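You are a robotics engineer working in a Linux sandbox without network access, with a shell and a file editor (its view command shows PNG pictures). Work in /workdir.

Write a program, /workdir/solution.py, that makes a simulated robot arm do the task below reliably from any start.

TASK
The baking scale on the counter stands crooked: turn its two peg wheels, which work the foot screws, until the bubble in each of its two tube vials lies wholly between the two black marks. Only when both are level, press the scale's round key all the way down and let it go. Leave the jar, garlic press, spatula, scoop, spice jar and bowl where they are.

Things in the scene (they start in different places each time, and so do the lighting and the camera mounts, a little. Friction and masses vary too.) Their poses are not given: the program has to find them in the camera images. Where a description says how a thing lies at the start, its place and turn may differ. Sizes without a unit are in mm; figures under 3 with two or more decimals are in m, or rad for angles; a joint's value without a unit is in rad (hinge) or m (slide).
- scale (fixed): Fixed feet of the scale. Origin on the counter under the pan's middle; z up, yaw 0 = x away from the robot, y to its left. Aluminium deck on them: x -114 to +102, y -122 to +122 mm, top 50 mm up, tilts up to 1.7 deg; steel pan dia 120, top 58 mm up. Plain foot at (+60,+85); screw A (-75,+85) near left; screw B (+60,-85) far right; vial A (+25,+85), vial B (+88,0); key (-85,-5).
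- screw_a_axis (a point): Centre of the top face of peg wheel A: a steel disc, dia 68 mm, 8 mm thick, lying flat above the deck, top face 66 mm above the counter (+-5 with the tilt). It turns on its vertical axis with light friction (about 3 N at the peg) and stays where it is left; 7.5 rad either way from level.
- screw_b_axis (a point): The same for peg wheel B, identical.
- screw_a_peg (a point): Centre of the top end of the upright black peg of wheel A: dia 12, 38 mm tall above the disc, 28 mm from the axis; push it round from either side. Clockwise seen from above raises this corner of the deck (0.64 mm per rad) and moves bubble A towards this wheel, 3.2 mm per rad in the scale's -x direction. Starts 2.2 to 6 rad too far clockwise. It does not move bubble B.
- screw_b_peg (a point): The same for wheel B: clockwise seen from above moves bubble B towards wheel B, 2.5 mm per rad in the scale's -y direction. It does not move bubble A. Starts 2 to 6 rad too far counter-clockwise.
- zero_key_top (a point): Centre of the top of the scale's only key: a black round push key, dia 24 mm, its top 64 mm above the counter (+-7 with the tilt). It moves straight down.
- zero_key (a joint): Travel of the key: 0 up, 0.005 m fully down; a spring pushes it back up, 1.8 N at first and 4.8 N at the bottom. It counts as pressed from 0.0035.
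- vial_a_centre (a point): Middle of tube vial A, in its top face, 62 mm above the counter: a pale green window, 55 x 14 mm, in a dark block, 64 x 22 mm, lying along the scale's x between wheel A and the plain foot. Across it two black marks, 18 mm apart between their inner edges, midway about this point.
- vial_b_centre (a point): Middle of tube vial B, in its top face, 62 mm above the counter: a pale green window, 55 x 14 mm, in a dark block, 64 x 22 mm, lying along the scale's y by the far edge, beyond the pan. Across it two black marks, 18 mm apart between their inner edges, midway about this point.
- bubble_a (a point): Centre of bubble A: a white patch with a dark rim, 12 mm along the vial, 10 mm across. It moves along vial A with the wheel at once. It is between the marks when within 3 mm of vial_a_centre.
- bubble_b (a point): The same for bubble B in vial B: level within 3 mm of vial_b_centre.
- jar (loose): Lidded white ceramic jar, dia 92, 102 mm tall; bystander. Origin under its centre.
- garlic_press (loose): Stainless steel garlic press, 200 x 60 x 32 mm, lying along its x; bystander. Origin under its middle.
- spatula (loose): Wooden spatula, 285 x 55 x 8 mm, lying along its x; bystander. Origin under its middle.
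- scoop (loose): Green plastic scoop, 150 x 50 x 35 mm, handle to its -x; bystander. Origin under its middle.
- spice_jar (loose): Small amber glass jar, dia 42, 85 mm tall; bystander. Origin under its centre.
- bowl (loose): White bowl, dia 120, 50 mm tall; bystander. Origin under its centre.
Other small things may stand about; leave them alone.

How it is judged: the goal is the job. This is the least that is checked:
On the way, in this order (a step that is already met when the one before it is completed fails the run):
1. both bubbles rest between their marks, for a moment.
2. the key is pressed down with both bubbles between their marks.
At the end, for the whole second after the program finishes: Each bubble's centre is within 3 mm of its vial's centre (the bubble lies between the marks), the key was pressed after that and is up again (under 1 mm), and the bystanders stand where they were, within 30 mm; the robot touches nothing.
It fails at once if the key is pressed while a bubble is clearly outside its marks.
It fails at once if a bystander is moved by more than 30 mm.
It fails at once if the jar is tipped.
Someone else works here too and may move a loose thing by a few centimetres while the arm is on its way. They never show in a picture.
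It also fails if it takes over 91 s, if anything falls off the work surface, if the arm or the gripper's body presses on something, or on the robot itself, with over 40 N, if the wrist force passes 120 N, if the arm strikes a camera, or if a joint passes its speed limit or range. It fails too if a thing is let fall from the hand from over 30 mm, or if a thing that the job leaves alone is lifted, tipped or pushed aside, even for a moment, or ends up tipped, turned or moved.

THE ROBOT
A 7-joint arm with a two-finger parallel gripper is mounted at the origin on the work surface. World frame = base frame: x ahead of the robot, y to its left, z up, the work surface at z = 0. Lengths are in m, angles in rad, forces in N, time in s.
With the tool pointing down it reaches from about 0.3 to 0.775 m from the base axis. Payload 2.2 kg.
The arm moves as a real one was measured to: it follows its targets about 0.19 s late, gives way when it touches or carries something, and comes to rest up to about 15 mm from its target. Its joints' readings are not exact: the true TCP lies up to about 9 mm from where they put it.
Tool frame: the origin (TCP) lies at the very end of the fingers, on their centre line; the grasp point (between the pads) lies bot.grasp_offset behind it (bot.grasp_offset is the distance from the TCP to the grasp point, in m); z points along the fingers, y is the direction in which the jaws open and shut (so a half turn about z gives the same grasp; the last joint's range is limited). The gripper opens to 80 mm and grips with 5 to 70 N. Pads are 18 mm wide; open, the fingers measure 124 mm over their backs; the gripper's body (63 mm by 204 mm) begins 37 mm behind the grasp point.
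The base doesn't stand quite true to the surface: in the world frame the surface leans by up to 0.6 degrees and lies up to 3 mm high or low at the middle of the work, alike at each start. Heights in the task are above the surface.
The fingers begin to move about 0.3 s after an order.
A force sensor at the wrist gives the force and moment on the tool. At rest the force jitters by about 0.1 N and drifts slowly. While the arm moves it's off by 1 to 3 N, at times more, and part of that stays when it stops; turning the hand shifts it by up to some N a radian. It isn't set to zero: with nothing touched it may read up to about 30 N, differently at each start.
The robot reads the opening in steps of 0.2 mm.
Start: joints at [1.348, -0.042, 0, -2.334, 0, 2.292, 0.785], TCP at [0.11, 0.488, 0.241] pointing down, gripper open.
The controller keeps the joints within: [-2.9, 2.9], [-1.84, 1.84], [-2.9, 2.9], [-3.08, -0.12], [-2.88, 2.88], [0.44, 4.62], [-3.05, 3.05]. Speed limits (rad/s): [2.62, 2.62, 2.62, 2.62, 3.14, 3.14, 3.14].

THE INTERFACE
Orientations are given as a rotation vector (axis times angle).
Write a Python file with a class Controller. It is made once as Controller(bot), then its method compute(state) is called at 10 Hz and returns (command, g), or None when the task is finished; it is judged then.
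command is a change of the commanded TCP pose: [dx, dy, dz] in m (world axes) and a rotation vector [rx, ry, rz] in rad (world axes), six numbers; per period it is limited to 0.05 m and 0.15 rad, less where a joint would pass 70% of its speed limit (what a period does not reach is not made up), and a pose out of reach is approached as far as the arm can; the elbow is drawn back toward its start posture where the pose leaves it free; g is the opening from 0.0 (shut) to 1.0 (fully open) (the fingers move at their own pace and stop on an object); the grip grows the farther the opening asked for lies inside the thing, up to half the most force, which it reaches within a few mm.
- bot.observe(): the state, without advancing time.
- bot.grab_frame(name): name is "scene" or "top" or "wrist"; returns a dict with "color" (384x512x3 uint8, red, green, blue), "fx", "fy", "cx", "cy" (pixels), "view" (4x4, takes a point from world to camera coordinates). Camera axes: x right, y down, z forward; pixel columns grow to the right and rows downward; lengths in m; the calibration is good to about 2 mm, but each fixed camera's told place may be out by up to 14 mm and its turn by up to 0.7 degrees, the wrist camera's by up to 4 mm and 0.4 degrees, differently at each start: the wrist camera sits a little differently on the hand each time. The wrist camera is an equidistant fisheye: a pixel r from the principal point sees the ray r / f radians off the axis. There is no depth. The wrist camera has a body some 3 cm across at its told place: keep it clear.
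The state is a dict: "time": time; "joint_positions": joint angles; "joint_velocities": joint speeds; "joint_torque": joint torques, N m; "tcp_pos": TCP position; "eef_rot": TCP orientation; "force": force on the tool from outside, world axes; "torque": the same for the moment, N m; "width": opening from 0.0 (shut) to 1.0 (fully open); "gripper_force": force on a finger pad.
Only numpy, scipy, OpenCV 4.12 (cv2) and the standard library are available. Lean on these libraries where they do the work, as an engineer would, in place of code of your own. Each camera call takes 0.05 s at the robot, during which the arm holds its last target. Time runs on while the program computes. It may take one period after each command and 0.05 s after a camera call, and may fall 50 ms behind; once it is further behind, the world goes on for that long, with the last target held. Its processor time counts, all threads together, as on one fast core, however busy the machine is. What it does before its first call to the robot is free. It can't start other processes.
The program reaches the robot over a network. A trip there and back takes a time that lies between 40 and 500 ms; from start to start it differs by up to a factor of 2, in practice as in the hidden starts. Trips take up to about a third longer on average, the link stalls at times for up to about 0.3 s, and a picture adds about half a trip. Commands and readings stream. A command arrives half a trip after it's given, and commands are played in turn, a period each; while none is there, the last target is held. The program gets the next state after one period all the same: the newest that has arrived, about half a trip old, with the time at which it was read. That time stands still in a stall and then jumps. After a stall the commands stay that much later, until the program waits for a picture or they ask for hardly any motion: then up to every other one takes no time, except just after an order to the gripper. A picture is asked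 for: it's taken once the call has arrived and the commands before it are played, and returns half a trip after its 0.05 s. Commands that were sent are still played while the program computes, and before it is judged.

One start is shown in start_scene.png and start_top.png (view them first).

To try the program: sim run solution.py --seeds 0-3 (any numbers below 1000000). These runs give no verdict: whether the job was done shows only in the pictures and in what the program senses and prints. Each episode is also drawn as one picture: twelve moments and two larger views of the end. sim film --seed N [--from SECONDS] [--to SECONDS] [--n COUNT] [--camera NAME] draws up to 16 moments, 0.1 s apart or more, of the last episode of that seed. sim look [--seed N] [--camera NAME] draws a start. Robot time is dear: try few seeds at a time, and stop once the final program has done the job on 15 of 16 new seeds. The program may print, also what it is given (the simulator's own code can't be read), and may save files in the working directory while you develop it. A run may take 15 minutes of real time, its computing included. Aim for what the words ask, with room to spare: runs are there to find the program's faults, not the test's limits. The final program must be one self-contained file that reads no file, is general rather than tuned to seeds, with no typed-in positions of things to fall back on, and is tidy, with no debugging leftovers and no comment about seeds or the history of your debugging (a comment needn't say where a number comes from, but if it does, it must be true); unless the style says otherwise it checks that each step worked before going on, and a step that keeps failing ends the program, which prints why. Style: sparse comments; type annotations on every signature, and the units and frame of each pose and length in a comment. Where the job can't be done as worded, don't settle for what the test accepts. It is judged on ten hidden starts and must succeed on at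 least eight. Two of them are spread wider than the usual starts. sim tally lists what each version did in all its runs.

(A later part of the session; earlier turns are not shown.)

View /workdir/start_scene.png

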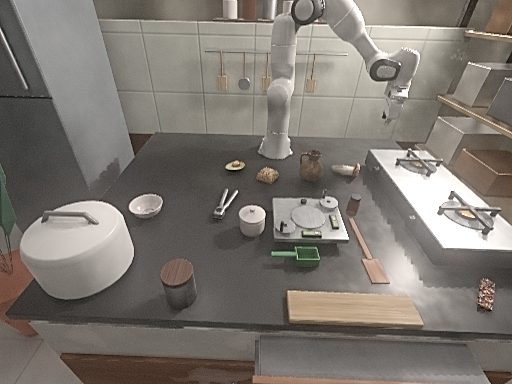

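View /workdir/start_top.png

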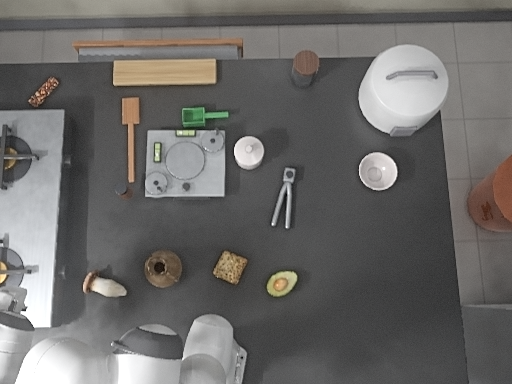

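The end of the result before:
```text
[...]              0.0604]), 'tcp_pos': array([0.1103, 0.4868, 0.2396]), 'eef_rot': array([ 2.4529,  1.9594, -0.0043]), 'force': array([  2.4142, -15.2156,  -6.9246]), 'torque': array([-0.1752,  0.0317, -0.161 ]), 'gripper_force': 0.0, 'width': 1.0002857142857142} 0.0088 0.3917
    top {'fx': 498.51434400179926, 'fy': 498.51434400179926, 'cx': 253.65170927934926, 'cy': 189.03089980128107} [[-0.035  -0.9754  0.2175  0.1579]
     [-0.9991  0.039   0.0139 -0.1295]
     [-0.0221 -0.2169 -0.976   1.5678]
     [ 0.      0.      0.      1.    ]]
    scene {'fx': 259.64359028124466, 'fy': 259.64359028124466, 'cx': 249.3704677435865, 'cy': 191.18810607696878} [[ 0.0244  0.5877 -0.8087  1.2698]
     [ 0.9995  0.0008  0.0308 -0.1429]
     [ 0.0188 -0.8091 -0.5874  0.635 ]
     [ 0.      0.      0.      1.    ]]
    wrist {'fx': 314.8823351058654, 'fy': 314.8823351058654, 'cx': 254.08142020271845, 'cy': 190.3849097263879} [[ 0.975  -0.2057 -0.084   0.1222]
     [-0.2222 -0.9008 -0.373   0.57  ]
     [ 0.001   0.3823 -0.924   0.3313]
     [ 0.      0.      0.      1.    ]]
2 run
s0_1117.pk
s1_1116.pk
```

```bash
cd /workdir; for s in $(seq 3 26); do sim look --seed $s --camera top >/dev/null; done; ls pics | wc -l; python3 -c "
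import cv2,numpy as np
ims=[cv2.imread(f'pics/look_{i}.png')[50:310,70:340] for i in range(5,29)]
cv2.imwrite('m.png',np.vstack([np.hstack(ims[i*6:i*6+6]) for i in range(4)]))"
```

View /workdir/m.png

```text
28
```

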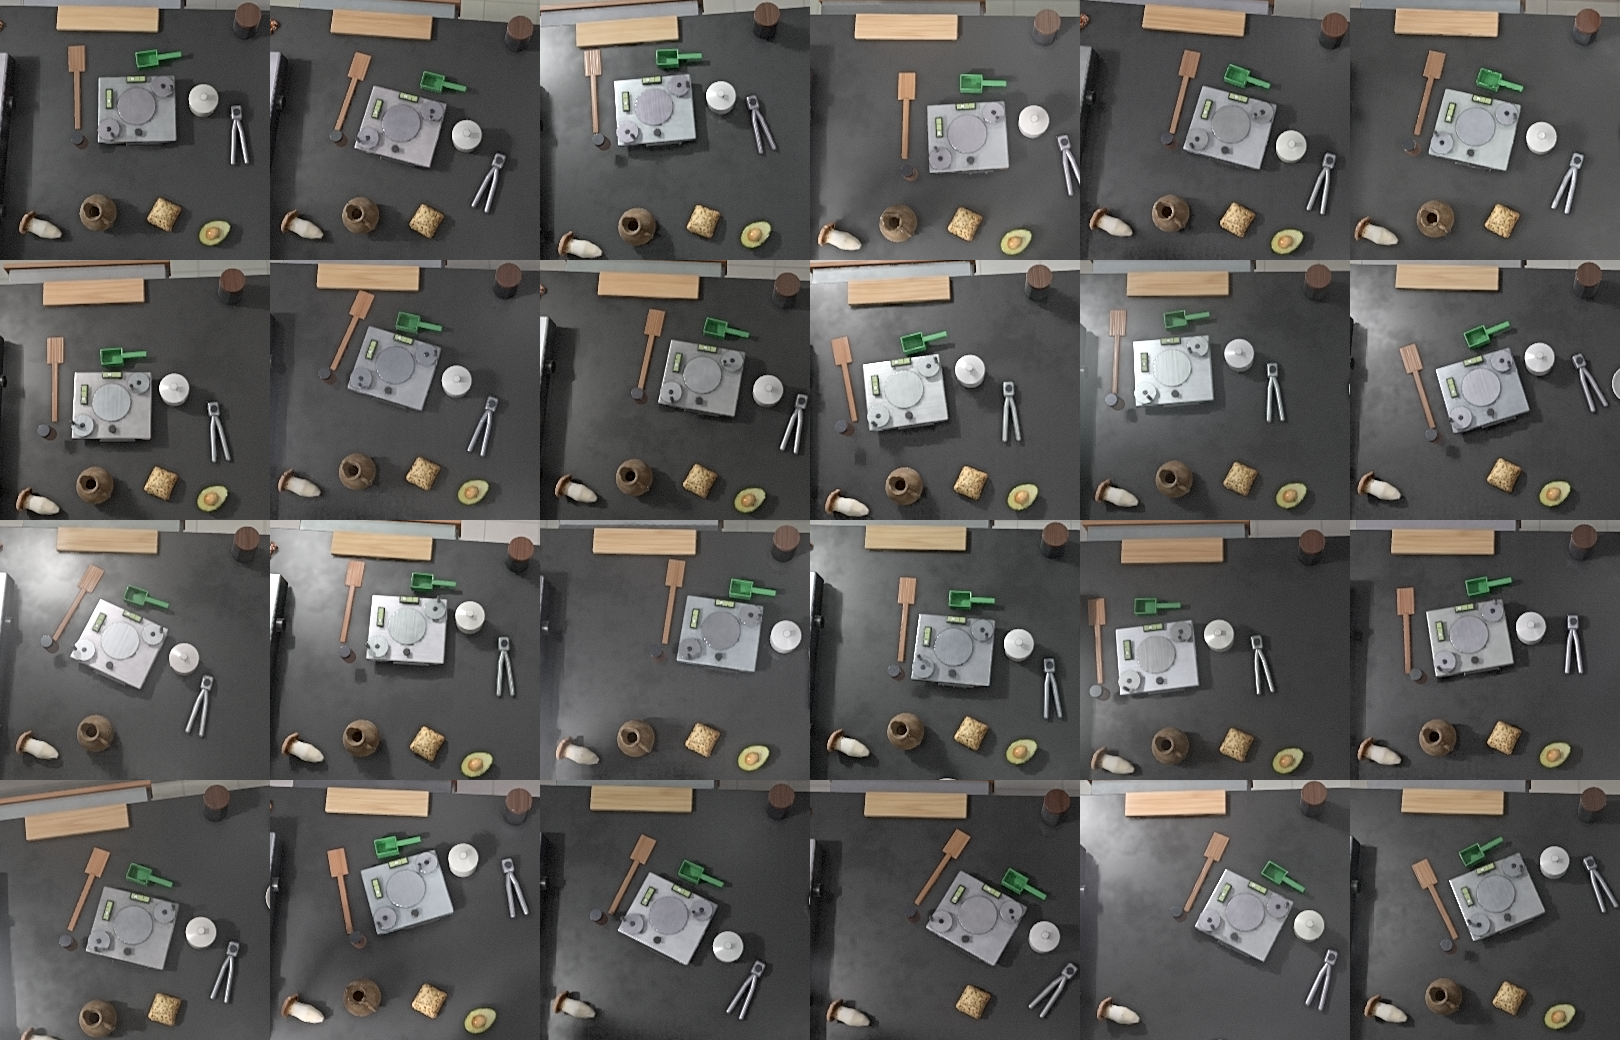

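```bash
cd /workdir; cat > vis0.py <<'E'
import cv2, numpy as np
from scipy.spatial.transform import Rotation
def rot_z(a): return Rotation.from_rotvec([0,0,a]).as_matrix()
class Picture:
    def __init__(s, frame, fisheye):
        s.rgb=frame['color'].astype(np.float32); s.view=np.array(frame['view']); s.f=np.array([frame['fx'],frame['fy']]); s.c=np.array([frame['cx'],frame['cy']]); s.fisheye=fisheye
    def project(s,p):
        q=p@s.view[:3,:3].T+s.view[:3,3]
        if not s.fisheye: return s.c+s.f*q[...,:2]/q[...,2:]
        r=np.linalg.norm(q[...,:2],axis=-1,keepdims=True)+1e-12
        return s.c+s.f*q[...,:2]*np.arctan2(r,q[...,2:])/r
    def sample(s,p):
        uv=s.project(p).astype(np.float32)
        return cv2.remap(s.rgb,uv[...,0],uv[...,1],cv2.INTER_LINEAR,borderMode=cv2.BORDER_REPLICATE)
def grid(xs,ys,z):
    x,y=np.meshgrid(xs,ys,indexing='ij'); return np.dstack([x,y,np.full_like(x,z)])
def box(p,c,h): return np.all(np.abs(p[...,:2]-c)<=h,axis=-1)
def green(rgb): return (rgb[...,1]-0.5*(rgb[...,0]+rgb[...,2]))
def coarse(pic):
    step=0.004
    xs=np.arange(0.1,1.0,step); ys=np.arange(-0.6,0.6,step)
    rgb=pic.sample(grid(xs,ys,0.055))
    gray=np.log(rgb.mean(2)+20); gr=np.clip(green(rgb)/(rgb.mean(2)+20),0,0.15)
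    ax=np.arange(-46,47)*step; g=grid(ax,ax,0)
    res=[]
    for yaw in np.radians(np.arange(-180,180,5)):
        p=g@rot_z(yaw)
        deck=box(p,(-.006,0),(.108,.122)); rim=box(p,(-.006,0),(.124,.138))&~deck
        vial=box(p,(.025,.085),(.0275,.007))|box(p,(.088,0),(.007,.0275))
        key=np.linalg.norm(p[...,:2]-(-.085,-.005),axis=-1)<.012
        inner=deck&~box(p,(-.006,0),(.092,.106))
        t1=inner/inner.sum()-rim/rim.sum()
        t2=vial/vial.sum()-2*(deck&~vial)/(deck&~vial).sum()
        a=cv2.matchTemplate(gray,t1.astype(np.float32),cv2.TM_CCORR)
        b=cv2.matchTemplate(gr,t2.astype(np.float32),cv2.TM_CCORR)
        sc=np.maximum(a,0)*np.maximum(b,0)
        i,j=np.unravel_index(sc.argmax(),sc.shape)
        res.append((sc[i,j],xs[i+46],ys[j+46],yaw))
    return max(res),res
E
cat > t0.py <<'E'
from vis0 import *
import pickle,glob,time
st,fr=pickle.load(open(glob.glob('d/s0*')[0],'rb'))
for i in [1,2,3]+list(range(5,29)):
    f=dict(fr['top']); f['color']=cv2.imread(f'pics/look_{i}.png')[...,::-1]
    t=time.process_time(); b,res=coarse(Picture(f,False)); t=time.process_time()-t
    o=max(r[0] for r in res if abs((r[3]-b[3]+np.pi)%(2*np.pi)-np.pi)>0.5)
    print(i,np.round(b[:3],3),round(np.degrees(b[3])),round(o,3),round(t,2))
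E
python3 t0.py
```

```text
1 [ 0.084  0.584 -0.024] -20 0.008 0.34
2 [0.053 0.608 0.132] 30 0.018 0.35
3 [0.069 0.544 0.004] 5 0.009 0.33
5 [0.077 0.616 0.008] 0 0.013 0.34
6 [0.063 0.564 0.024] -15 0.011 0.34
7 [0.067 0.616 0.076] 5 0.011 0.31
8 [ 0.063  0.528 -0.056] 0 0.009 0.35
9 [ 0.069  0.556 -0.036] -15 0.011 0.34
10 [0.07  0.552 0.044] -15 0.009 0.33
11 [0.065 0.504 0.084] 0 0.008 0.33
12 [0.062 0.62  0.044] -20 0.008 0.34
13 [ 0.06   0.588 -0.072] -10 0.012 0.35
14 [0.066 0.548 0.14 ] 5 0.01 0.3
15 [0.029 0.616 0.148] 5 0.005 0.33
16 [0.074 0.552 0.024] 15 0.011 0.32
17 [0.037 0.576 0.06 ] -25 0.008 0.35
18 [0.053 0.616 0.008] -5 0.008 0.31
19 [ 0.069  0.6   -0.128] -10 0.01 0.34
20 [ 0.063  0.552 -0.012] -5 0.01 0.33
21 [0.055 0.532 0.196] 5 0.009 0.33
22 [0.082 0.592 0.064] 10 0.012 0.33
23 [0.055 0.496 0.02 ] -15 0.009 0.34
24 [0.079 0.608 0.012] 15 0.006 0.35
25 [0.082 0.524 0.036] -30 0.01 0.31
26 [ 0.074  0.524 -0.088] -30 0.009 0.34
27 [ 0.052  0.532 -0.08 ] -30 0.008 0.35
28 [ 0.071  0.592 -0.02 ] 20 0.008 0.33
```

```bash
cd /workdir; cat vis0.py > probe1.py; cat >> probe1.py <<'E'
import pickle, os
def down(yaw): return Rotation.from_rotvec([0,0,yaw])*Rotation.from_rotvec([np.pi,0,0])
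def yaw_of(rv):
    m=Rotation.from_rotvec(rv).as_matrix(); return np.arctan2(m[1,0],m[0,0])
class Controller:
    def __init__(s,bot):
        s.bot=bot; s.gen=None; s.log=[]; s.fr=[]; s.g=1.0
    def compute(s,st):
        s.st=st
        if s.gen is None:
            s.p=np.array(st['tcp_pos']); s.yaw=yaw_of(st['eef_rot']); s.gen=s.run()
        s.log.append((st,s.p.copy(),s.yaw))
        r=next(s.gen,None)
        if r is None: pickle.dump((s.log,s.fr,s.b),open(f'/workdir/d/p1_{os.getpid()}.pk','wb'))
        return r
    def to(s,p,yaw):
        c=np.r_[p-s.p,0,0,yaw-s.yaw]; s.p=np.array(p); s.yaw=yaw; return c,s.g
    def move(s,p,yaw):
        p0,y0=s.p.copy(),s.yaw; p=np.array(p)
        n=int(max(np.linalg.norm(p-p0)/0.02,abs(yaw-y0)/0.095,6))+1
        for i in range(1,n+1):
            u=i/n; u=u*u*(3-2*u); yield s.to(p0+u*(p-p0),y0+u*(yaw-y0))
    def wait(s,n):
        for i in range(n): yield s.to(s.p,s.yaw)
    def shot(s):
        yield from s.wait(8)
        s.fr.append((s.bot.grab_frame('wrist'),s.bot.observe()))
        print(round(s.st['time'],2),np.round((s.st['tcp_pos']-s.p)*1000,1),np.round((Rotation.from_rotvec(s.st['eef_rot'])*down(s.yaw).inv()).as_rotvec(),3),np.round(s.st['joint_positions'],2),np.round(s.st['force'],1))
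    def run(s):
        b,_=coarse(Picture(s.bot.grab_frame('top'),False)); s.b=b; print(b)
        c=np.array([b[1],b[2],0.]); 
        yield from s.move(c+[0,0,0.23],b[3]); yield from s.shot()
        s.g=0.4
        yield from s.move(c+[0,0,0.18],b[3]); yield from s.shot()
        yield from s.move(c+[0,0,0.18],b[3]+1.57); yield from s.shot()
        s.g=0.0
        yield from s.move(c+[0,0,0.18],b[3]+3.14); yield from s.shot()
E
sim run probe1.py --seeds 0-2; ls d
```

```text
seed 0: ran (12.97 s, 0.13 s of it while the program computed)
  peaks (forces smoothed over 0.04 s; joint_speed as a share of its limit): {'wrist_N': 0.63, 'joint_speed': 0.42}
  printed:
    (np.float32(0.083650105), np.float64(0.5840000000000004), np.float64(-0.023999999999999466), np.float64(-0.3490658503988659))
    4.55 [-2.4  0.9 -3.7] [-0.004 -0.01   0.011] [ 0.25  0.21 -0.3  -2.06  0.08  2.27  1.03] [ 10.4  12.8 -27. ]
    6.19 [-2.5  1.8 -3. ] [0.006 0.02  0.006] [ 0.12  0.29 -0.17 -2.07  0.08  2.34  1.04] [ 10.3  12.7 -27.4]
    8.83 [-1.8  2.8 -4.5] [ 0.007  0.018 -0.016] [-0.09  0.29  0.06 -2.07 -0.01  2.34 -0.45] [  8.4  15.9 -26.7]
    11.47 [-1.3  2.4 -2.8] [ 0.008  0.015 -0.015] [-0.19  0.29  0.16 -2.07 -0.05  2.34 -1.99] [  5.   14.3 -27.7]
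seed 1: ran (12.5 s, 0.19 s of it while the program computed)
  peaks (forces smoothed over 0.04 s; joint_speed as a share of its limit): {'wrist_N': 0.66, 'joint_speed': 0.42}
  printed:
    (np.float32(0.057695262), np.float64(0.6000000000000004), np.float64(0.1640000000000007), np.float64(0.5235987755982988))
    4.11 [-2.2  0.6 -3.3] [ 0.001 -0.012 -0.001] [ 0.51  0.31 -0.25 -1.91  0.09  2.23  0.47] [  1.3 -15.1  -7.3]
    5.75 [-2.4  0.7 -2.9] [0.    0.019 0.006] [ 0.4   0.39 -0.14 -1.92  0.08  2.29  0.47] [  1.  -15.1  -6.8]
    8.39 [-2.1  1.7 -3.6] [ 0.001  0.018 -0.015] [ 0.18  0.39  0.1  -1.92 -0.04  2.29 -1.  ] [  3.4 -14.2  -6.7]
    11.03 [-0.9  0.3 -1.1] [-0.001  0.011 -0.012] [ 0.1   0.39  0.18 -1.92 -0.09  2.29 -2.54] [  2.  -11.7  -6.8]
seed 2: ran (12.82 s, 0.12 s of it while the program computed)
  peaks (forces smoothed over 0.04 s; joint_speed as a share of its limit): {'wrist_N': 0.62, 'joint_speed': 0.42}
  printed:
    (np.float32(0.08101815), np.float64(0.5640000000000004), np.float64(0.008000000000000562), np.float64(0.0))
    4.35 [-2.3  0.4 -3.3] [-0.009 -0.012  0.004] [ 0.33  0.15 -0.32 -2.14  0.05  2.3   0.76] [ -1.2  -6.4 -22.9]
    6.01 [-2.5  0.4 -2.5] [-0.007  0.02   0.004] [ 0.19  0.24 -0.18 -2.15  0.05  2.36  0.76] [ -1.6  -6.3 -22.7]
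    8.67 [-2.   2.8 -4.1] [ 0.006  0.019 -0.017] [-0.01  0.24  0.03 -2.15 -0.    2.37 -0.75] [ -0.5  -6.1 -23.1]
    11.33 [-1.7  2.9 -3. ] [ 0.008  0.017 -0.016] [-0.11  0.24  0.13 -2.15 -0.03  2.37 -2.3 ] [ -1.1  -5.2 -23.2]
seed 0 drawn, picture: /workdir/pics/film_5_0.png
seed 1 drawn, picture: /workdir/pics/film_5_1.png
seed 2 drawn, picture: /workdir/pics/film_5_2.png
3 run
p1_2617.pk
p1_2618.pk
p1_2620.pk
s0_1117.pk
s1_1116.pk
```

```bash
cd /workdir; python3 -c "
import cv2,numpy as np,pickle,glob
rows=[]
for f in sorted(glob.glob('d/p1*')):
    log,fr,b=pickle.load(open(f,'rb')); rows.append(np.hstack([x[0]['color'][...,::-1] for x in fr]))
cv2.imwrite('m.png',np.vstack(rows))
cv2.imwrite('m2.png',cv2.resize(rows[0][:,512:1024],None,fx=3,fy=3,interpolation=cv2.INTER_CUBIC))"
```

View /workdir/m.png

View /workdir/m2.png

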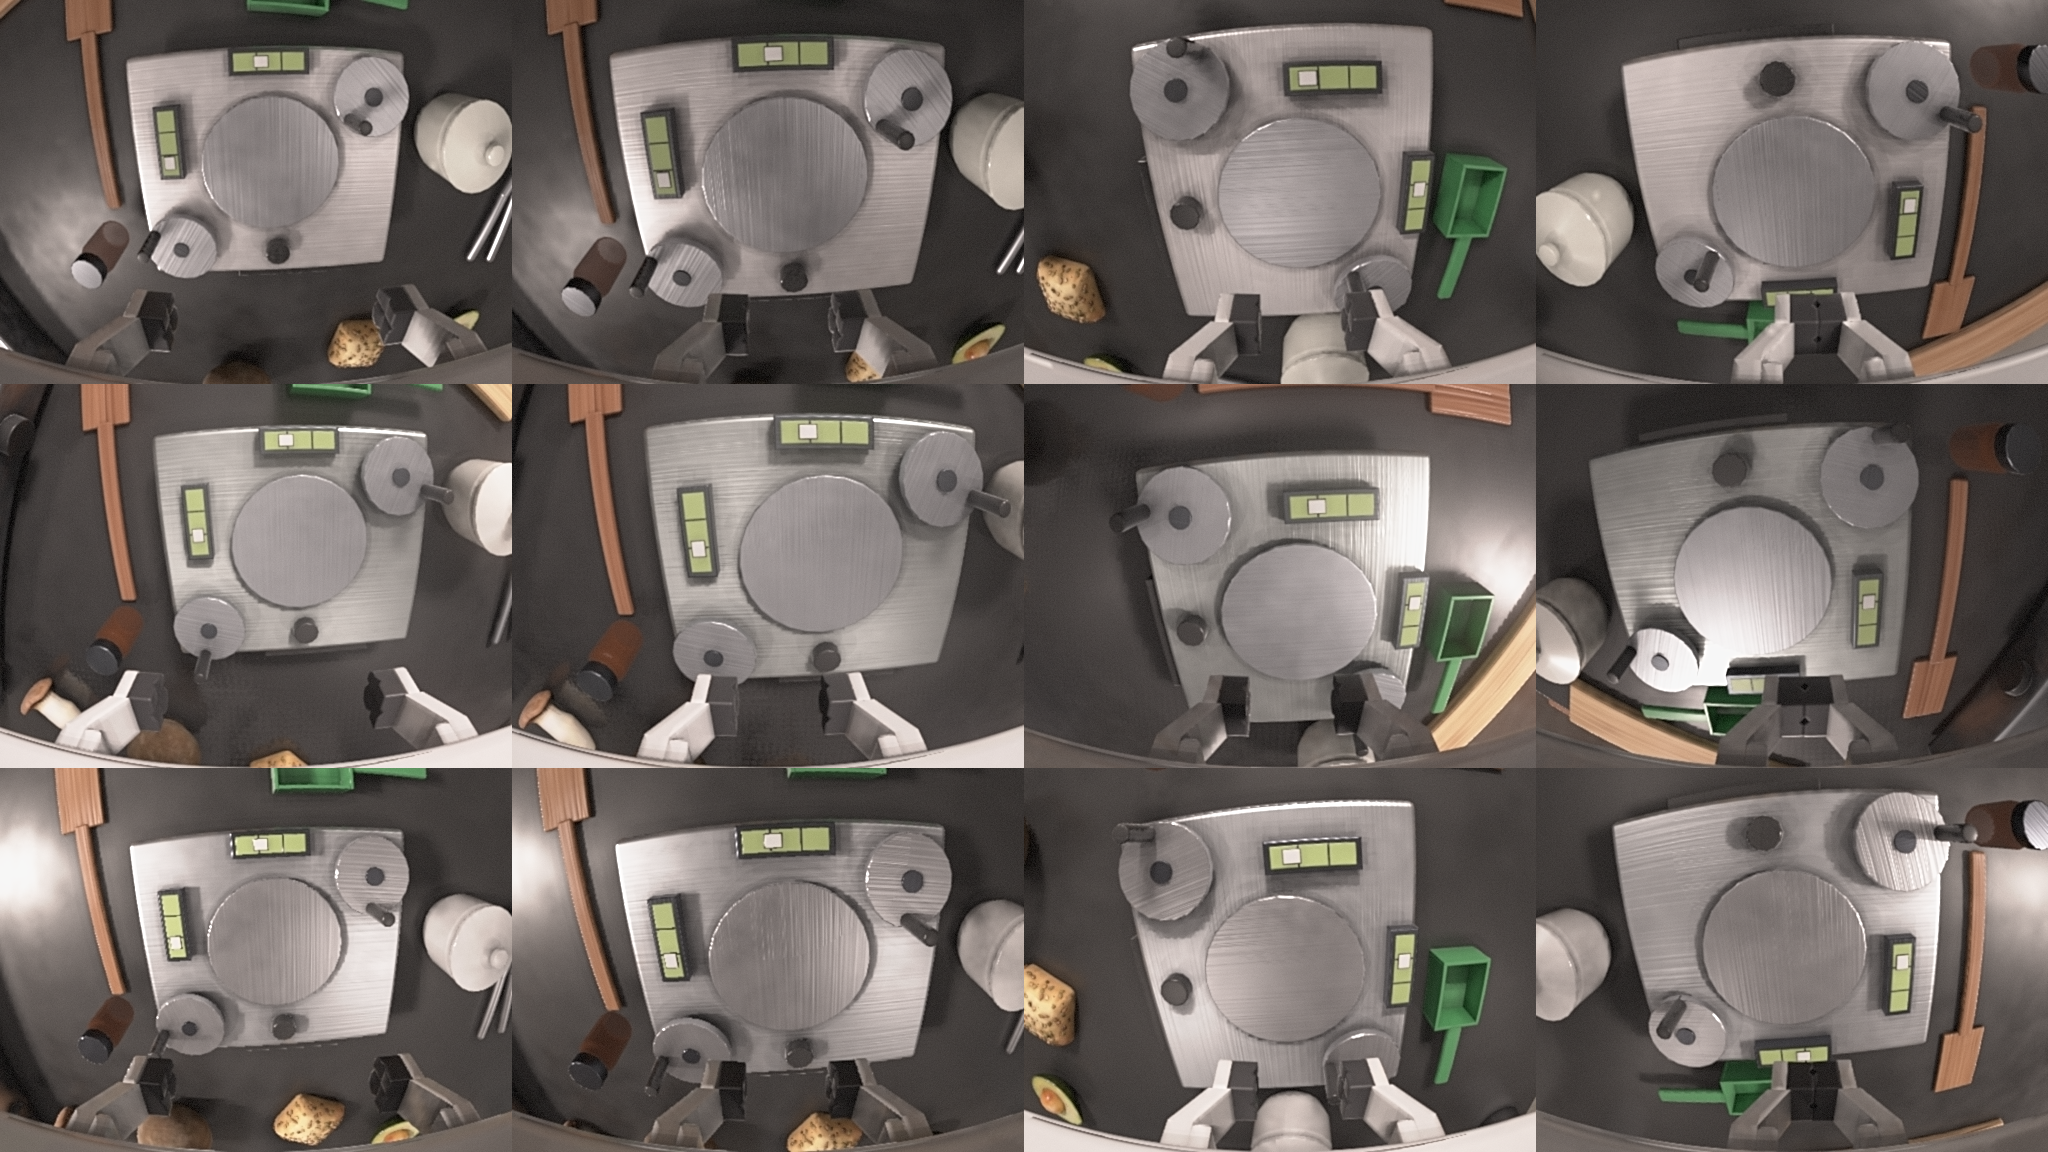

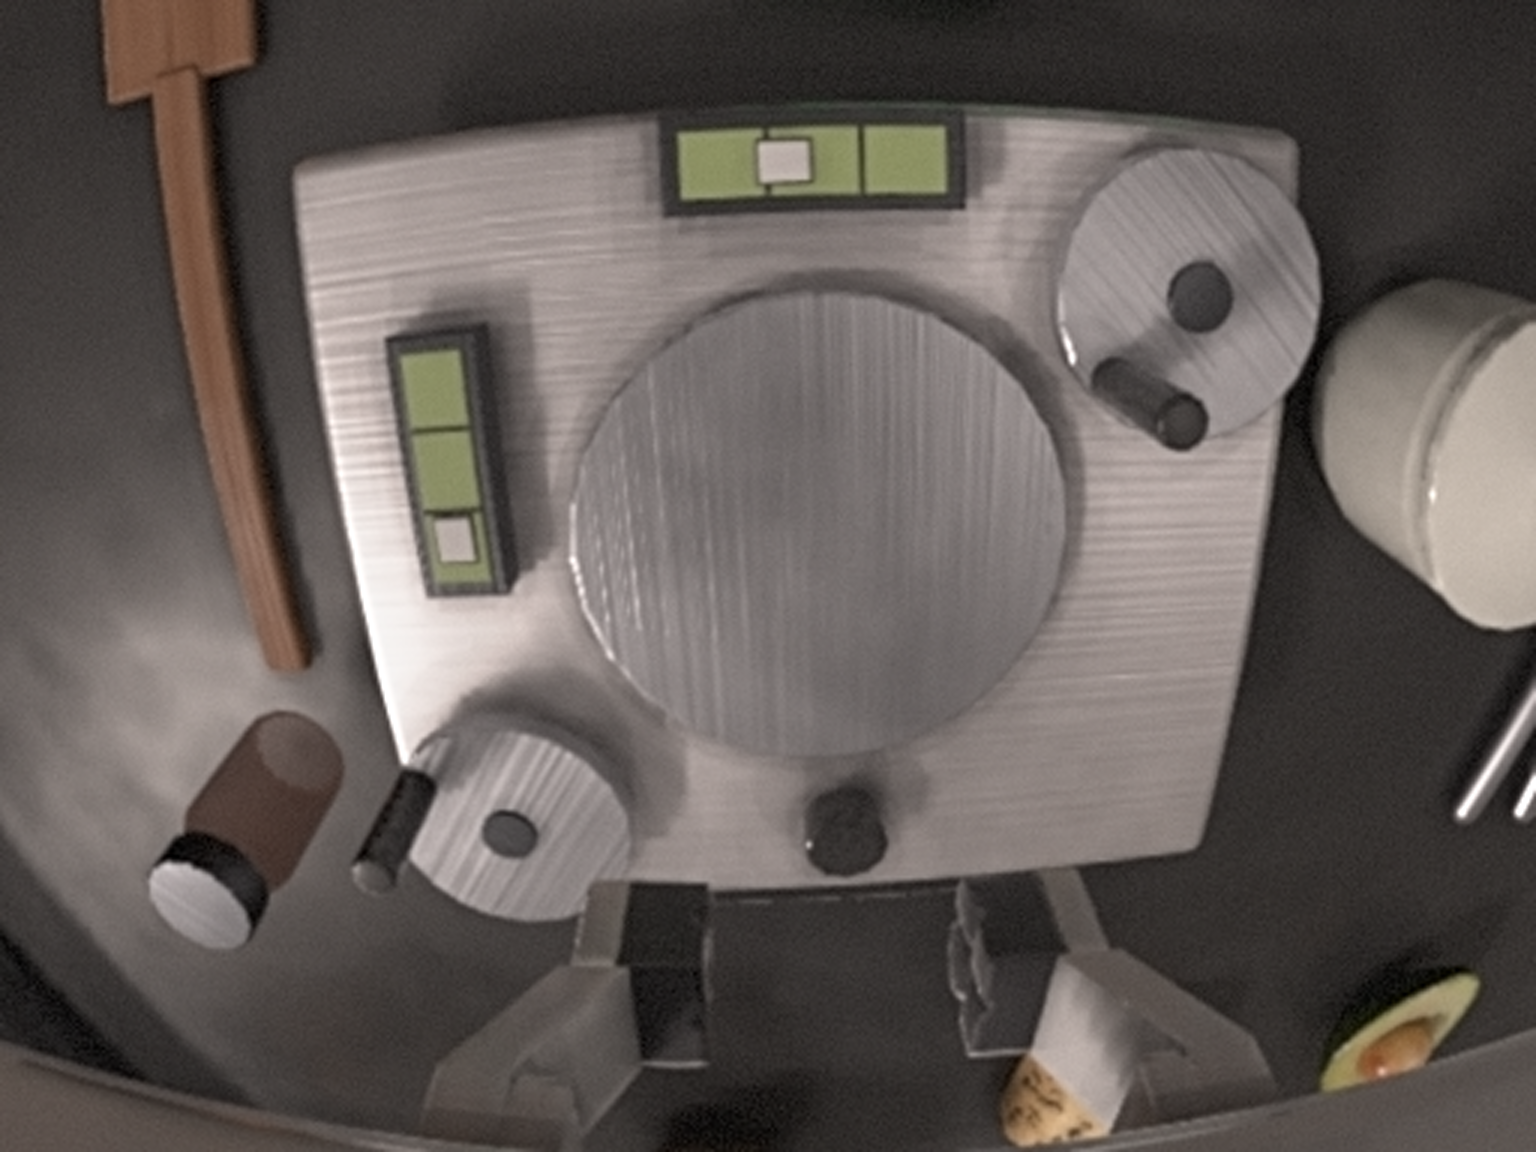

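```bash
cd /workdir; cat > head.py <<'E'
"""Level the baking scale by cranking its two peg wheels, then press its key.

Lengths are in m, angles in rad, forces in N. Frames: "world" is the robot's base frame;
"deck" is the scale's frame, tilting with its deck; "hand" is the world turned by the hand's yaw.
"""
from collections.abc import Generator
from dataclasses import dataclass
from typing import Any

import cv2
import numpy as np
from scipy.ndimage import gaussian_filter1d
from scipy.optimize import least_squares
from scipy.spatial.transform import Rotation

Array = np.ndarray
Command = tuple[Array, float]
Steps = Generator[Command, None, Any]


@dataclass(frozen=True)
class Wheel:
    name: str
    axis: Array  # centre of the disc's top face; m, deck frame
    vial: Array  # centre of its vial's top face; m, deck frame
    along: Array  # the way the bubble moves for a counter-clockwise turn; unit vector, deck frame
    gain: float  # bubble travel, m per rad


WHEELS = (
    Wheel("A", np.array([-0.075, 0.085, 0.066]), np.array([0.025, 0.085, 0.062]), np.array([1.0, 0, 0]), 0.0032),
    Wheel("B", np.array([0.060, -0.085, 0.066]), np.array([0.088, 0.0, 0.062]), np.array([0, 1.0, 0]), 0.0025),
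)

# Shape of the scale; m, deck frame.
DECK_CENTRE = np.array([-0.006, 0.0, 0.050])
DECK_HALF = np.array([0.108, 0.122])
WINDOW_HALF = np.array([0.0275, 0.007])
BUBBLE_HALF = np.array([0.006, 0.005])
KEY_TOP = np.array([-0.085, -0.005, 0.064])
KEY_RADIUS, KEY_TRAVEL = 0.012, 0.005
DISC_RADIUS, HUB_RADIUS = 0.034, 0.007
PEG_ORBIT, PEG_RADIUS, PEG_HEIGHT = 0.028, 0.006, 0.038
UP = np.array([0.0, 0.0, 1.0])


class StepFailed(Exception):
    pass


def wrap(angle: float) -> float:
    return (angle + np.pi) % (2 * np.pi) - np.pi


def radial(angle: float | Array) -> Array:
    """Horizontal unit vector(s) at the given angle(s) from x."""
    return np.stack([np.cos(angle), np.sin(angle), np.zeros_like(angle)], axis=-1)


def about_z(angle: float) -> Rotation:
    return Rotation.from_rotvec(angle * UP)


def yaw_of(rotation: Rotation) -> float:
    x_axis = rotation.as_matrix()[:, 0]
    return float(np.arctan2(x_axis[1], x_axis[0]))


def grid(xs: Array, ys: Array) -> Array:
    """Points (x, y, 0), x along the rows and y along the columns."""
    x, y = np.meshgrid(xs, ys, indexing="ij")
    return np.dstack([x, y, np.zeros_like(x)])


def in_box(points: Array, centre: Array, half: Array) -> Array:
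    return np.all(np.abs(points[..., :2] - centre[:2]) <= half, axis=-1)


def window_half(wheel: Wheel) -> Array:
    """Half sizes of the wheel's vial window along the deck's x and y, in m."""
    return WINDOW_HALF if wheel.along[0] else WINDOW_HALF[::-1]


def brightness(rgb: Array) -> Array:
    return np.log(rgb.mean(axis=-1) + 20)


def greenness(rgb: Array) -> Array:
    return (rgb[..., 1] - (rgb[..., 0] + rgb[..., 2]) / 2) / (rgb.mean(axis=-1) + 20)


@dataclass(frozen=True)
class Pose:
    """Deck frame in the world: its origin in m, and its turn."""

    origin: Array
    turn: Rotation

    def to_world(self, points: Array) -> Array:
        return points @ self.turn.as_matrix().T + self.origin


class Picture:
    def __init__(self, frame: dict[str, Any], fisheye: bool) -> None:
        self.rgb = np.asarray(frame["color"], np.float32)
        self.view = np.asarray(frame["view"])
        self.focal = np.array([frame["fx"], frame["fy"]])
        self.centre = np.array([frame["cx"], frame["cy"]])
        self.fisheye = fisheye
        self.eye = np.linalg.inv(self.view)[:3, 3]  # m, world frame

    def project(self, points: Array) -> Array:
        """Pixels of points given in m, world frame."""
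        cam = points @ self.view[:3, :3].T + self.view[:3, 3]
        side, depth = cam[..., :2], cam[..., 2:]
        if not self.fisheye:
            return self.centre + self.focal * side / depth
        radius = np.linalg.norm(side, axis=-1, keepdims=True) + 1e-12
        return self.centre + self.focal * side * np.arctan2(radius, depth) / radius

    def sample(self, points: Array) -> Array:
        """Colours at a 2-D array of points given in m, world frame."""
        pixels = self.project(points).astype(np.float32)
        return cv2.remap(self.rgb, pixels, None, cv2.INTER_LINEAR, borderMode=cv2.BORDER_REPLICATE)


def search_scale(picture: Picture, centre: Array, reach: float, step: float, yaws: Array) -> Pose:
    """Rough pose of the bright deck with its green vials, within reach (m) of centre (m, world frame)."""
    margin = round(0.19 / step)
    count = round(reach / step) + margin
    span = np.arange(-count, count + 1) * step
    points = grid(span, span) + [centre[0], centre[1], 0.056]
    rgb = picture.sample(points)
    light, green = brightness(rgb), np.clip(greenness(rgb), 0, 0.15)
    span = np.arange(-margin, margin + 1) * step
    patch = grid(span, span)
    best, pose = 0.0, None
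    for yaw in yaws:
        local = patch @ about_z(yaw).as_matrix()
        deck = in_box(local, DECK_CENTRE, DECK_HALF)
        inner = deck & ~in_box(local, DECK_CENTRE, DECK_HALF - 0.016)
        outer = ~deck & in_box(local, DECK_CENTRE, DECK_HALF + 0.016)
        vials = np.any([in_box(local, wheel.vial, window_half(wheel)) for wheel in WHEELS], axis=0)
        metal = deck & ~vials
        edge = cv2.matchTemplate(light, np.float32(inner / inner.sum() - outer / outer.sum()), cv2.TM_CCORR)
        tint = cv2.matchTemplate(green, np.float32(vials / vials.sum() - metal / metal.sum()), cv2.TM_CCORR)
        _, score, _, (col, row) = cv2.minMaxLoc(np.maximum(edge, 0) * np.maximum(tint, 0))
        if score > best:
            best, pose = score, Pose(points[row + margin, col + margin] * [1, 1, 0], about_z(yaw))
    if best < 0.01:
        raise StepFailed("the scale is not in the picture")
    return pose


def box_outline(centre: Array, half: Array, spacing: float) -> tuple[Array, Array]:
    """Points on a flat rectangle's sides (m, deck frame) and their outward normals."""
    points, normals = [], []
    for side in range(4):
        normal, tangent = radial(side * np.pi / 2), radial((side + 1) * np.pi / 2)
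        out, length = half[side % 2], half[1 - side % 2]
        for shift in np.linspace(-0.75 * length, 0.75 * length, max(5, round(2 * length / spacing))):
            points.append(centre + out * normal + shift * tangent)
            normals.append(normal)
    return np.array(points), np.array(normals)


def scale_edges() -> tuple[Array, Array, Array]:
    """Edge points (m, deck frame), normals towards their dark side, and the part each belongs to."""
    ring = radial(np.linspace(0, 2 * np.pi, 24, endpoint=False))
    parts = [box_outline(wheel.vial, window_half(wheel), 0.004) for wheel in WHEELS]
    parts += [(wheel.axis + HUB_RADIUS * ring, -ring) for wheel in WHEELS]
    parts.append(box_outline(DECK_CENTRE, DECK_HALF, 0.015))
    labels = np.concatenate([np.full(len(points), i) for i, (points, _) in enumerate(parts)])
    return np.vstack([part[0] for part in parts]), np.vstack([part[1] for part in parts]), labels


def fit_scale(picture: Picture, pose: Pose) -> Pose:
    """Refine a rough pose by laying the scale's edges on those of a wrist picture."""
    points, normals, labels = scale_edges()

    def unpack(vector: Array) -> Pose:
        return Pose(vector[:3], Rotation.from_rotvec([*vector[3:5], 0]) * about_z(vector[5]))

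    def misfit(vector: Array, pixels: Array, across: Array) -> Array:
        error = np.sum((picture.project(unpack(vector).to_world(points)) - pixels) * across, axis=1)
        return np.concatenate([error, vector[3:5] / 0.03])

    vector = np.array([*pose.origin, 0, 0, yaw_of(pose.turn)])
    for reach in (0.007, 0.005, 0.003, 0.002):  # m to either side of each edge
        pose = unpack(vector)
        shifts = np.arange(-reach, reach + 1e-6, 0.0002)
        lines = pose.to_world(points[:, None] + shifts[:, None] * normals[:, None])
        rgb = picture.sample(lines)
        profile = np.where(labels[:, None] < len(WHEELS), greenness(rgb), rgb.mean(axis=-1))
        fall = -gaussian_filter1d(profile, 3, axis=1, order=1, mode="nearest")
        pixels = picture.project(lines[np.arange(len(points)), fall.argmax(axis=1)])
        tangents = picture.project(pose.to_world(points + 0.001 * np.cross(UP, normals)))
        tangents -= picture.project(pose.to_world(points))
        across = tangents[:, ::-1] * [1, -1] / np.linalg.norm(tangents, axis=1, keepdims=True)
        fit = least_squares(misfit, vector, args=(pixels, across), loss="cauchy",
                            f_scale=250 * reach, x_scale="jac", ftol=1e-4)
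        vector = fit.x
    matched = np.abs(fit.fun[:len(points)]) < 1.2
    DBG.append(([round(matched[labels==i].mean(),2) for i in range(5)],[round(1000*np.median(shifts[fall.argmax(axis=1)][labels==i]),2) for i in range(5)]))
    if matched.mean() < 0.6:
        raise StepFailed("the scale's edges do not fit the picture")
    return unpack(vector)


def read_bubble(picture: Picture, pose: Pose, wheel: Wheel) -> float:
    """Offset of the bubble from the middle of its vial, in m along wheel.along."""
    step = 0.0002
    span = np.arange(-160, 161) * step
    across = np.linspace(-0.003, 0.003, 7)[:, None, None] * np.cross(UP, wheel.along)
    rgb = picture.sample(pose.to_world(wheel.vial + span[:, None] * wheel.along + across)).mean(axis=0)
    inside = np.abs(span) < WINDOW_HALF[0]
    # White stands out from both the green window and the black marks in its weakest channel.
    white = rgb.min(axis=-1)
    width = round(2 * BUBBLE_HALF[0] / step) | 1
    window = np.median(white[inside])
    level = np.percentile(white[inside], 90)
    bubble = np.clip((white - window) / max(level - window, 1), 0, 1) * inside
    peak = np.convolve(bubble, np.ones(width), "same").argmax()
    near = np.abs(span - span[peak]) < BUBBLE_HALF[0] + 0.002
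    length = bubble[near].sum() * step
    DBG.append((round(level-window),round(length*1000,1)))
    if level - window < 25 or not 0.008 < length < 0.014:
        raise StepFailed(f"bubble {wheel.name} cannot be made out")
    return float(np.average(span[near], weights=bubble[near]))


def read_peg(picture: Picture, pose: Pose, wheel: Wheel) -> float:
    """Angle of the peg about its wheel's axis, from the deck's x."""
    span = np.arange(-34, 35) * 0.001
    disc = grid(span, span)
    light = brightness(picture.sample(pose.to_world(wheel.axis + disc)))
    radius = np.linalg.norm(disc, axis=-1)
    face = (radius > HUB_RADIUS + 0.0015) & (radius < DISC_RADIUS - 0.001)
    light, face_points = light[face], disc[face][:, :2]
    dark = np.clip(np.median(light) - light, 0, None)
    eye = pose.turn.inv().apply(picture.eye - pose.origin) - wheel.axis
    angles = np.radians(np.arange(0, 360, 2))
    scores = []
    for foot in PEG_ORBIT * radial(angles)[:, :2]:
        # The patch of the disc that a peg on this foot would hide from the camera.
        lean = (foot - eye[:2]) * PEG_HEIGHT / (eye[2] - PEG_HEIGHT)
        height = np.clip((face_points - foot) @ lean / (lean @ lean + 1e-12), 0, 1)
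        gap = np.linalg.norm(face_points - foot - height[:, None] * lean, axis=1)
        gap -= PEG_RADIUS * (1 + height * PEG_HEIGHT / (eye[2] - PEG_HEIGHT))
        hidden, border = gap < 0, (gap > 0.0005) & (gap < 0.003)
        scores.append((dark[hidden].mean() - dark[border].mean()) * hidden.sum() ** 0.25)
    scores = np.array(scores)
    best = scores.argmax()
    rival = scores[np.abs(wrap(angles - angles[best])) > 0.6].max()
    DBG.append((round(float(scores[best]),2),round(float(rival),2)))
    if scores[best] < 0.5 or rival > 0.75 * scores[best]:
        raise StepFailed(f"peg {wheel.name} cannot be made out")
    return float(angles[best])
DBG=[]
E
cat > t1.py <<'E'
from head import *
import pickle,glob,time
np.set_printoptions(precision=1,suppress=True,legacy='1.25')
rows=[]
for f in sorted(glob.glob('d/p1*')):
    log,fr,b=pickle.load(open(f,'rb')); row=[]
    for x,st in fr:
        pic=Picture(x,True); DBG.clear(); t=time.process_time()
        p=search_scale(pic,np.array(b[1:3]),0.06,0.002,b[3]+np.radians(np.arange(-8,9,2)))
        t1=time.process_time()-t
        p0=p;p=fit_scale(pic,p); out=[]
        im=cv2.resize(x['color'][...,::-1].copy(),None,fx=2,fy=2)
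        for u in pic.project(p.to_world(scale_edges()[0])): cv2.circle(im,tuple(np.int32(u*2+1)),1,(0,0,255),-1)
        for w in WHEELS:
            try: out.append(round(read_bubble(pic,p,w)*1000,2))
            except StepFailed as e: out.append(None)
            try:
                a=read_peg(pic,p,w); out.append(round(a,2))
                for h in (0,PEG_HEIGHT): cv2.circle(im,tuple(np.int32(pic.project(p.to_world(w.axis+PEG_ORBIT*radial(a)+h*UP))*2+1)),3,(0,255,0),-1)
            except StepFailed as e: out.append(None)
        print(p0.origin*1000,p.to_world(DECK_CENTRE)*1000,np.degrees(p.turn.as_euler('xyz')),out,round(t1,2),round(time.process_time()-t,2)); print('     ',DBG)
        row.append(im[:700,150:950])
    rows.append(np.hstack(row)); print()
cv2.imwrite('m.png',np.vstack(rows))
E
python3 t1.py
```

View /workdir/m.png

```text
[582. -28.   0.] [575.1 -29.3  53.7] [  1.   -1.4 -17.5] [-15.97, 1.01, 7.14, 2.23] 0.1 0.2
      [([0.84, 0.84, 0.42, 0.46, 0.95], [0.2, 0.4, -0.4, -1.2, -0.2]), (57, 10.2), (2.25, 0.1), (70, 9.7), (1.87, 0.15)]
[582. -26.   0.] [574.9 -28.3  54.6] [  0.8  -1.6 -17.5] [-16.24, 1.01, 7.1, 2.23] 0.09 0.2
      [([0.76, 0.79, 0.46, 0.54, 0.75], [0.4, 0.2, 0.2, -0.4, -0.3]), (51, 10.2), (2.44, 0.46), (59, 9.7), (2.05, 0.83)]
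[588. -32.   0.] [578.7 -30.2  51.3] [  0.1  -0.4 -17. ] [-15.04, 0.98, 4.63, 2.23] 0.1 0.2
      [([0.58, 0.92, 0.38, 0.67, 0.83], [0.8, 0.4, -1.2, 0.5, -0.4]), (75, 10.4), (1.13, 0.13), (56, 9.6), (0.81, 0.56)]
[590. -26.   0.] [581.9 -26.1  51.6] [  0.1   0.6 -17.2] [-15.02, 0.98, -15.4, 2.41] 0.09 0.22
      [([0.79, 0.89, 0.5, 0.58, 0.87], [0.4, 0.1, -0.7, -0.5, -0.2]), (53, 10.4), (1.47, 0.09), (60, 11.6), (1.74, 0.05)]

[622. 140.   0.] [616.1 135.2  54.4] [ 0.5 -2.3 32.6] [-9.44, 2.83, 12.02, 4.33] 0.09 0.18
      [([0.89, 0.82, 0.46, 0.38, 0.88], [0.2, 0.2, 0.8, -1.3, -0.4]), (64, 9.7), (1.27, 0.03), (72, 9.9), (0.83, 0.14)]
[620. 142.   0.] [615.  136.9  52.9] [-0.5 -0.8 33. ] [-10.52, 3.07, 10.1, 4.29] 0.09 0.2
      [([0.79, 0.92, 0.38, 0.58, 0.82], [0.2, 0.3, 0.2, -0.5, -0.2]), (68, 10.2), (0.88, 0.2), (74, 10.0), (1.14, 0.05)]
[626. 138.   0.] [618.3 133.   52.2] [-0.3 -0.8 33.6] [-8.77, 2.76, 9.23, None] 0.12 0.26
      [([0.63, 0.87, 0.38, 0.5, 0.63], [0.2, 0.0, 0.7, -0.6, -0.8]), (60, 10.1), (1.25, 0.06), (52, 9.8), (0.89, 0.75)]
[628. 144.   0.] [621.3 135.9  52.8] [-0.4 -0.9 32.9] [-8.4, 2.93, -20.58, None] 0.12 0.26
      [([0.92, 0.79, 0.33, 0.54, 0.85], [0.2, -0.1, 0.0, -0.9, -0.6]), (48, 10.0), (0.88, 0.05), (54, 13.7), (3.68, 2.8)]

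[552.  -2.   0.] [546.1  -5.5  50.7] [ 1.  -1.2  3.4] [-13.52, 1.78, 9.35, 3.07] 0.12 0.25
      [([0.82, 0.92, 0.75, 0.5, 0.82], [0.3, 0.3, -0.1, -1.2, -0.4]), (51, 9.5), (1.27, 0.08), (78, 9.9), (0.99, 0.15)]
[552.   0.   0.] [545.8  -4.2  51.9] [ 1.2 -1.3  3.4] [-13.36, 4.29, 9.79, 3.07] 0.11 0.25
      [([0.84, 0.92, 0.62, 0.46, 0.65], [0.2, 0.2, -0.5, -0.4, -0.8]), (56, 10.0), (2.38, 1.31), (77, 10.2), (1.29, 0.13)]
[560.  -4.   0.] [550.7  -5.6  49.2] [ 0.  -1.9  4.1] [-12.14, 1.71, 7.52, 2.76] 0.12 0.26
      [([0.82, 0.66, 0.42, 0.54, 0.7], [0.2, 0.4, -0.8, 0.2, -0.3]), (78, 10.3), (0.86, 0.28), (63, 10.0), (0.5, 0.25)]
[562.   4.   0.] [553.5   0.6  49.3] [-0.1 -0.2  3.8] [-12.02, 1.85, 7.56, 3.18] 0.12 0.26
      [([0.89, 0.79, 0.5, 0.58, 0.83], [0.4, 0.7, -0.5, 0.1, -0.2]), (55, 10.0), (2.15, 0.21), (43, 9.3), (2.57, 0.12)]
```

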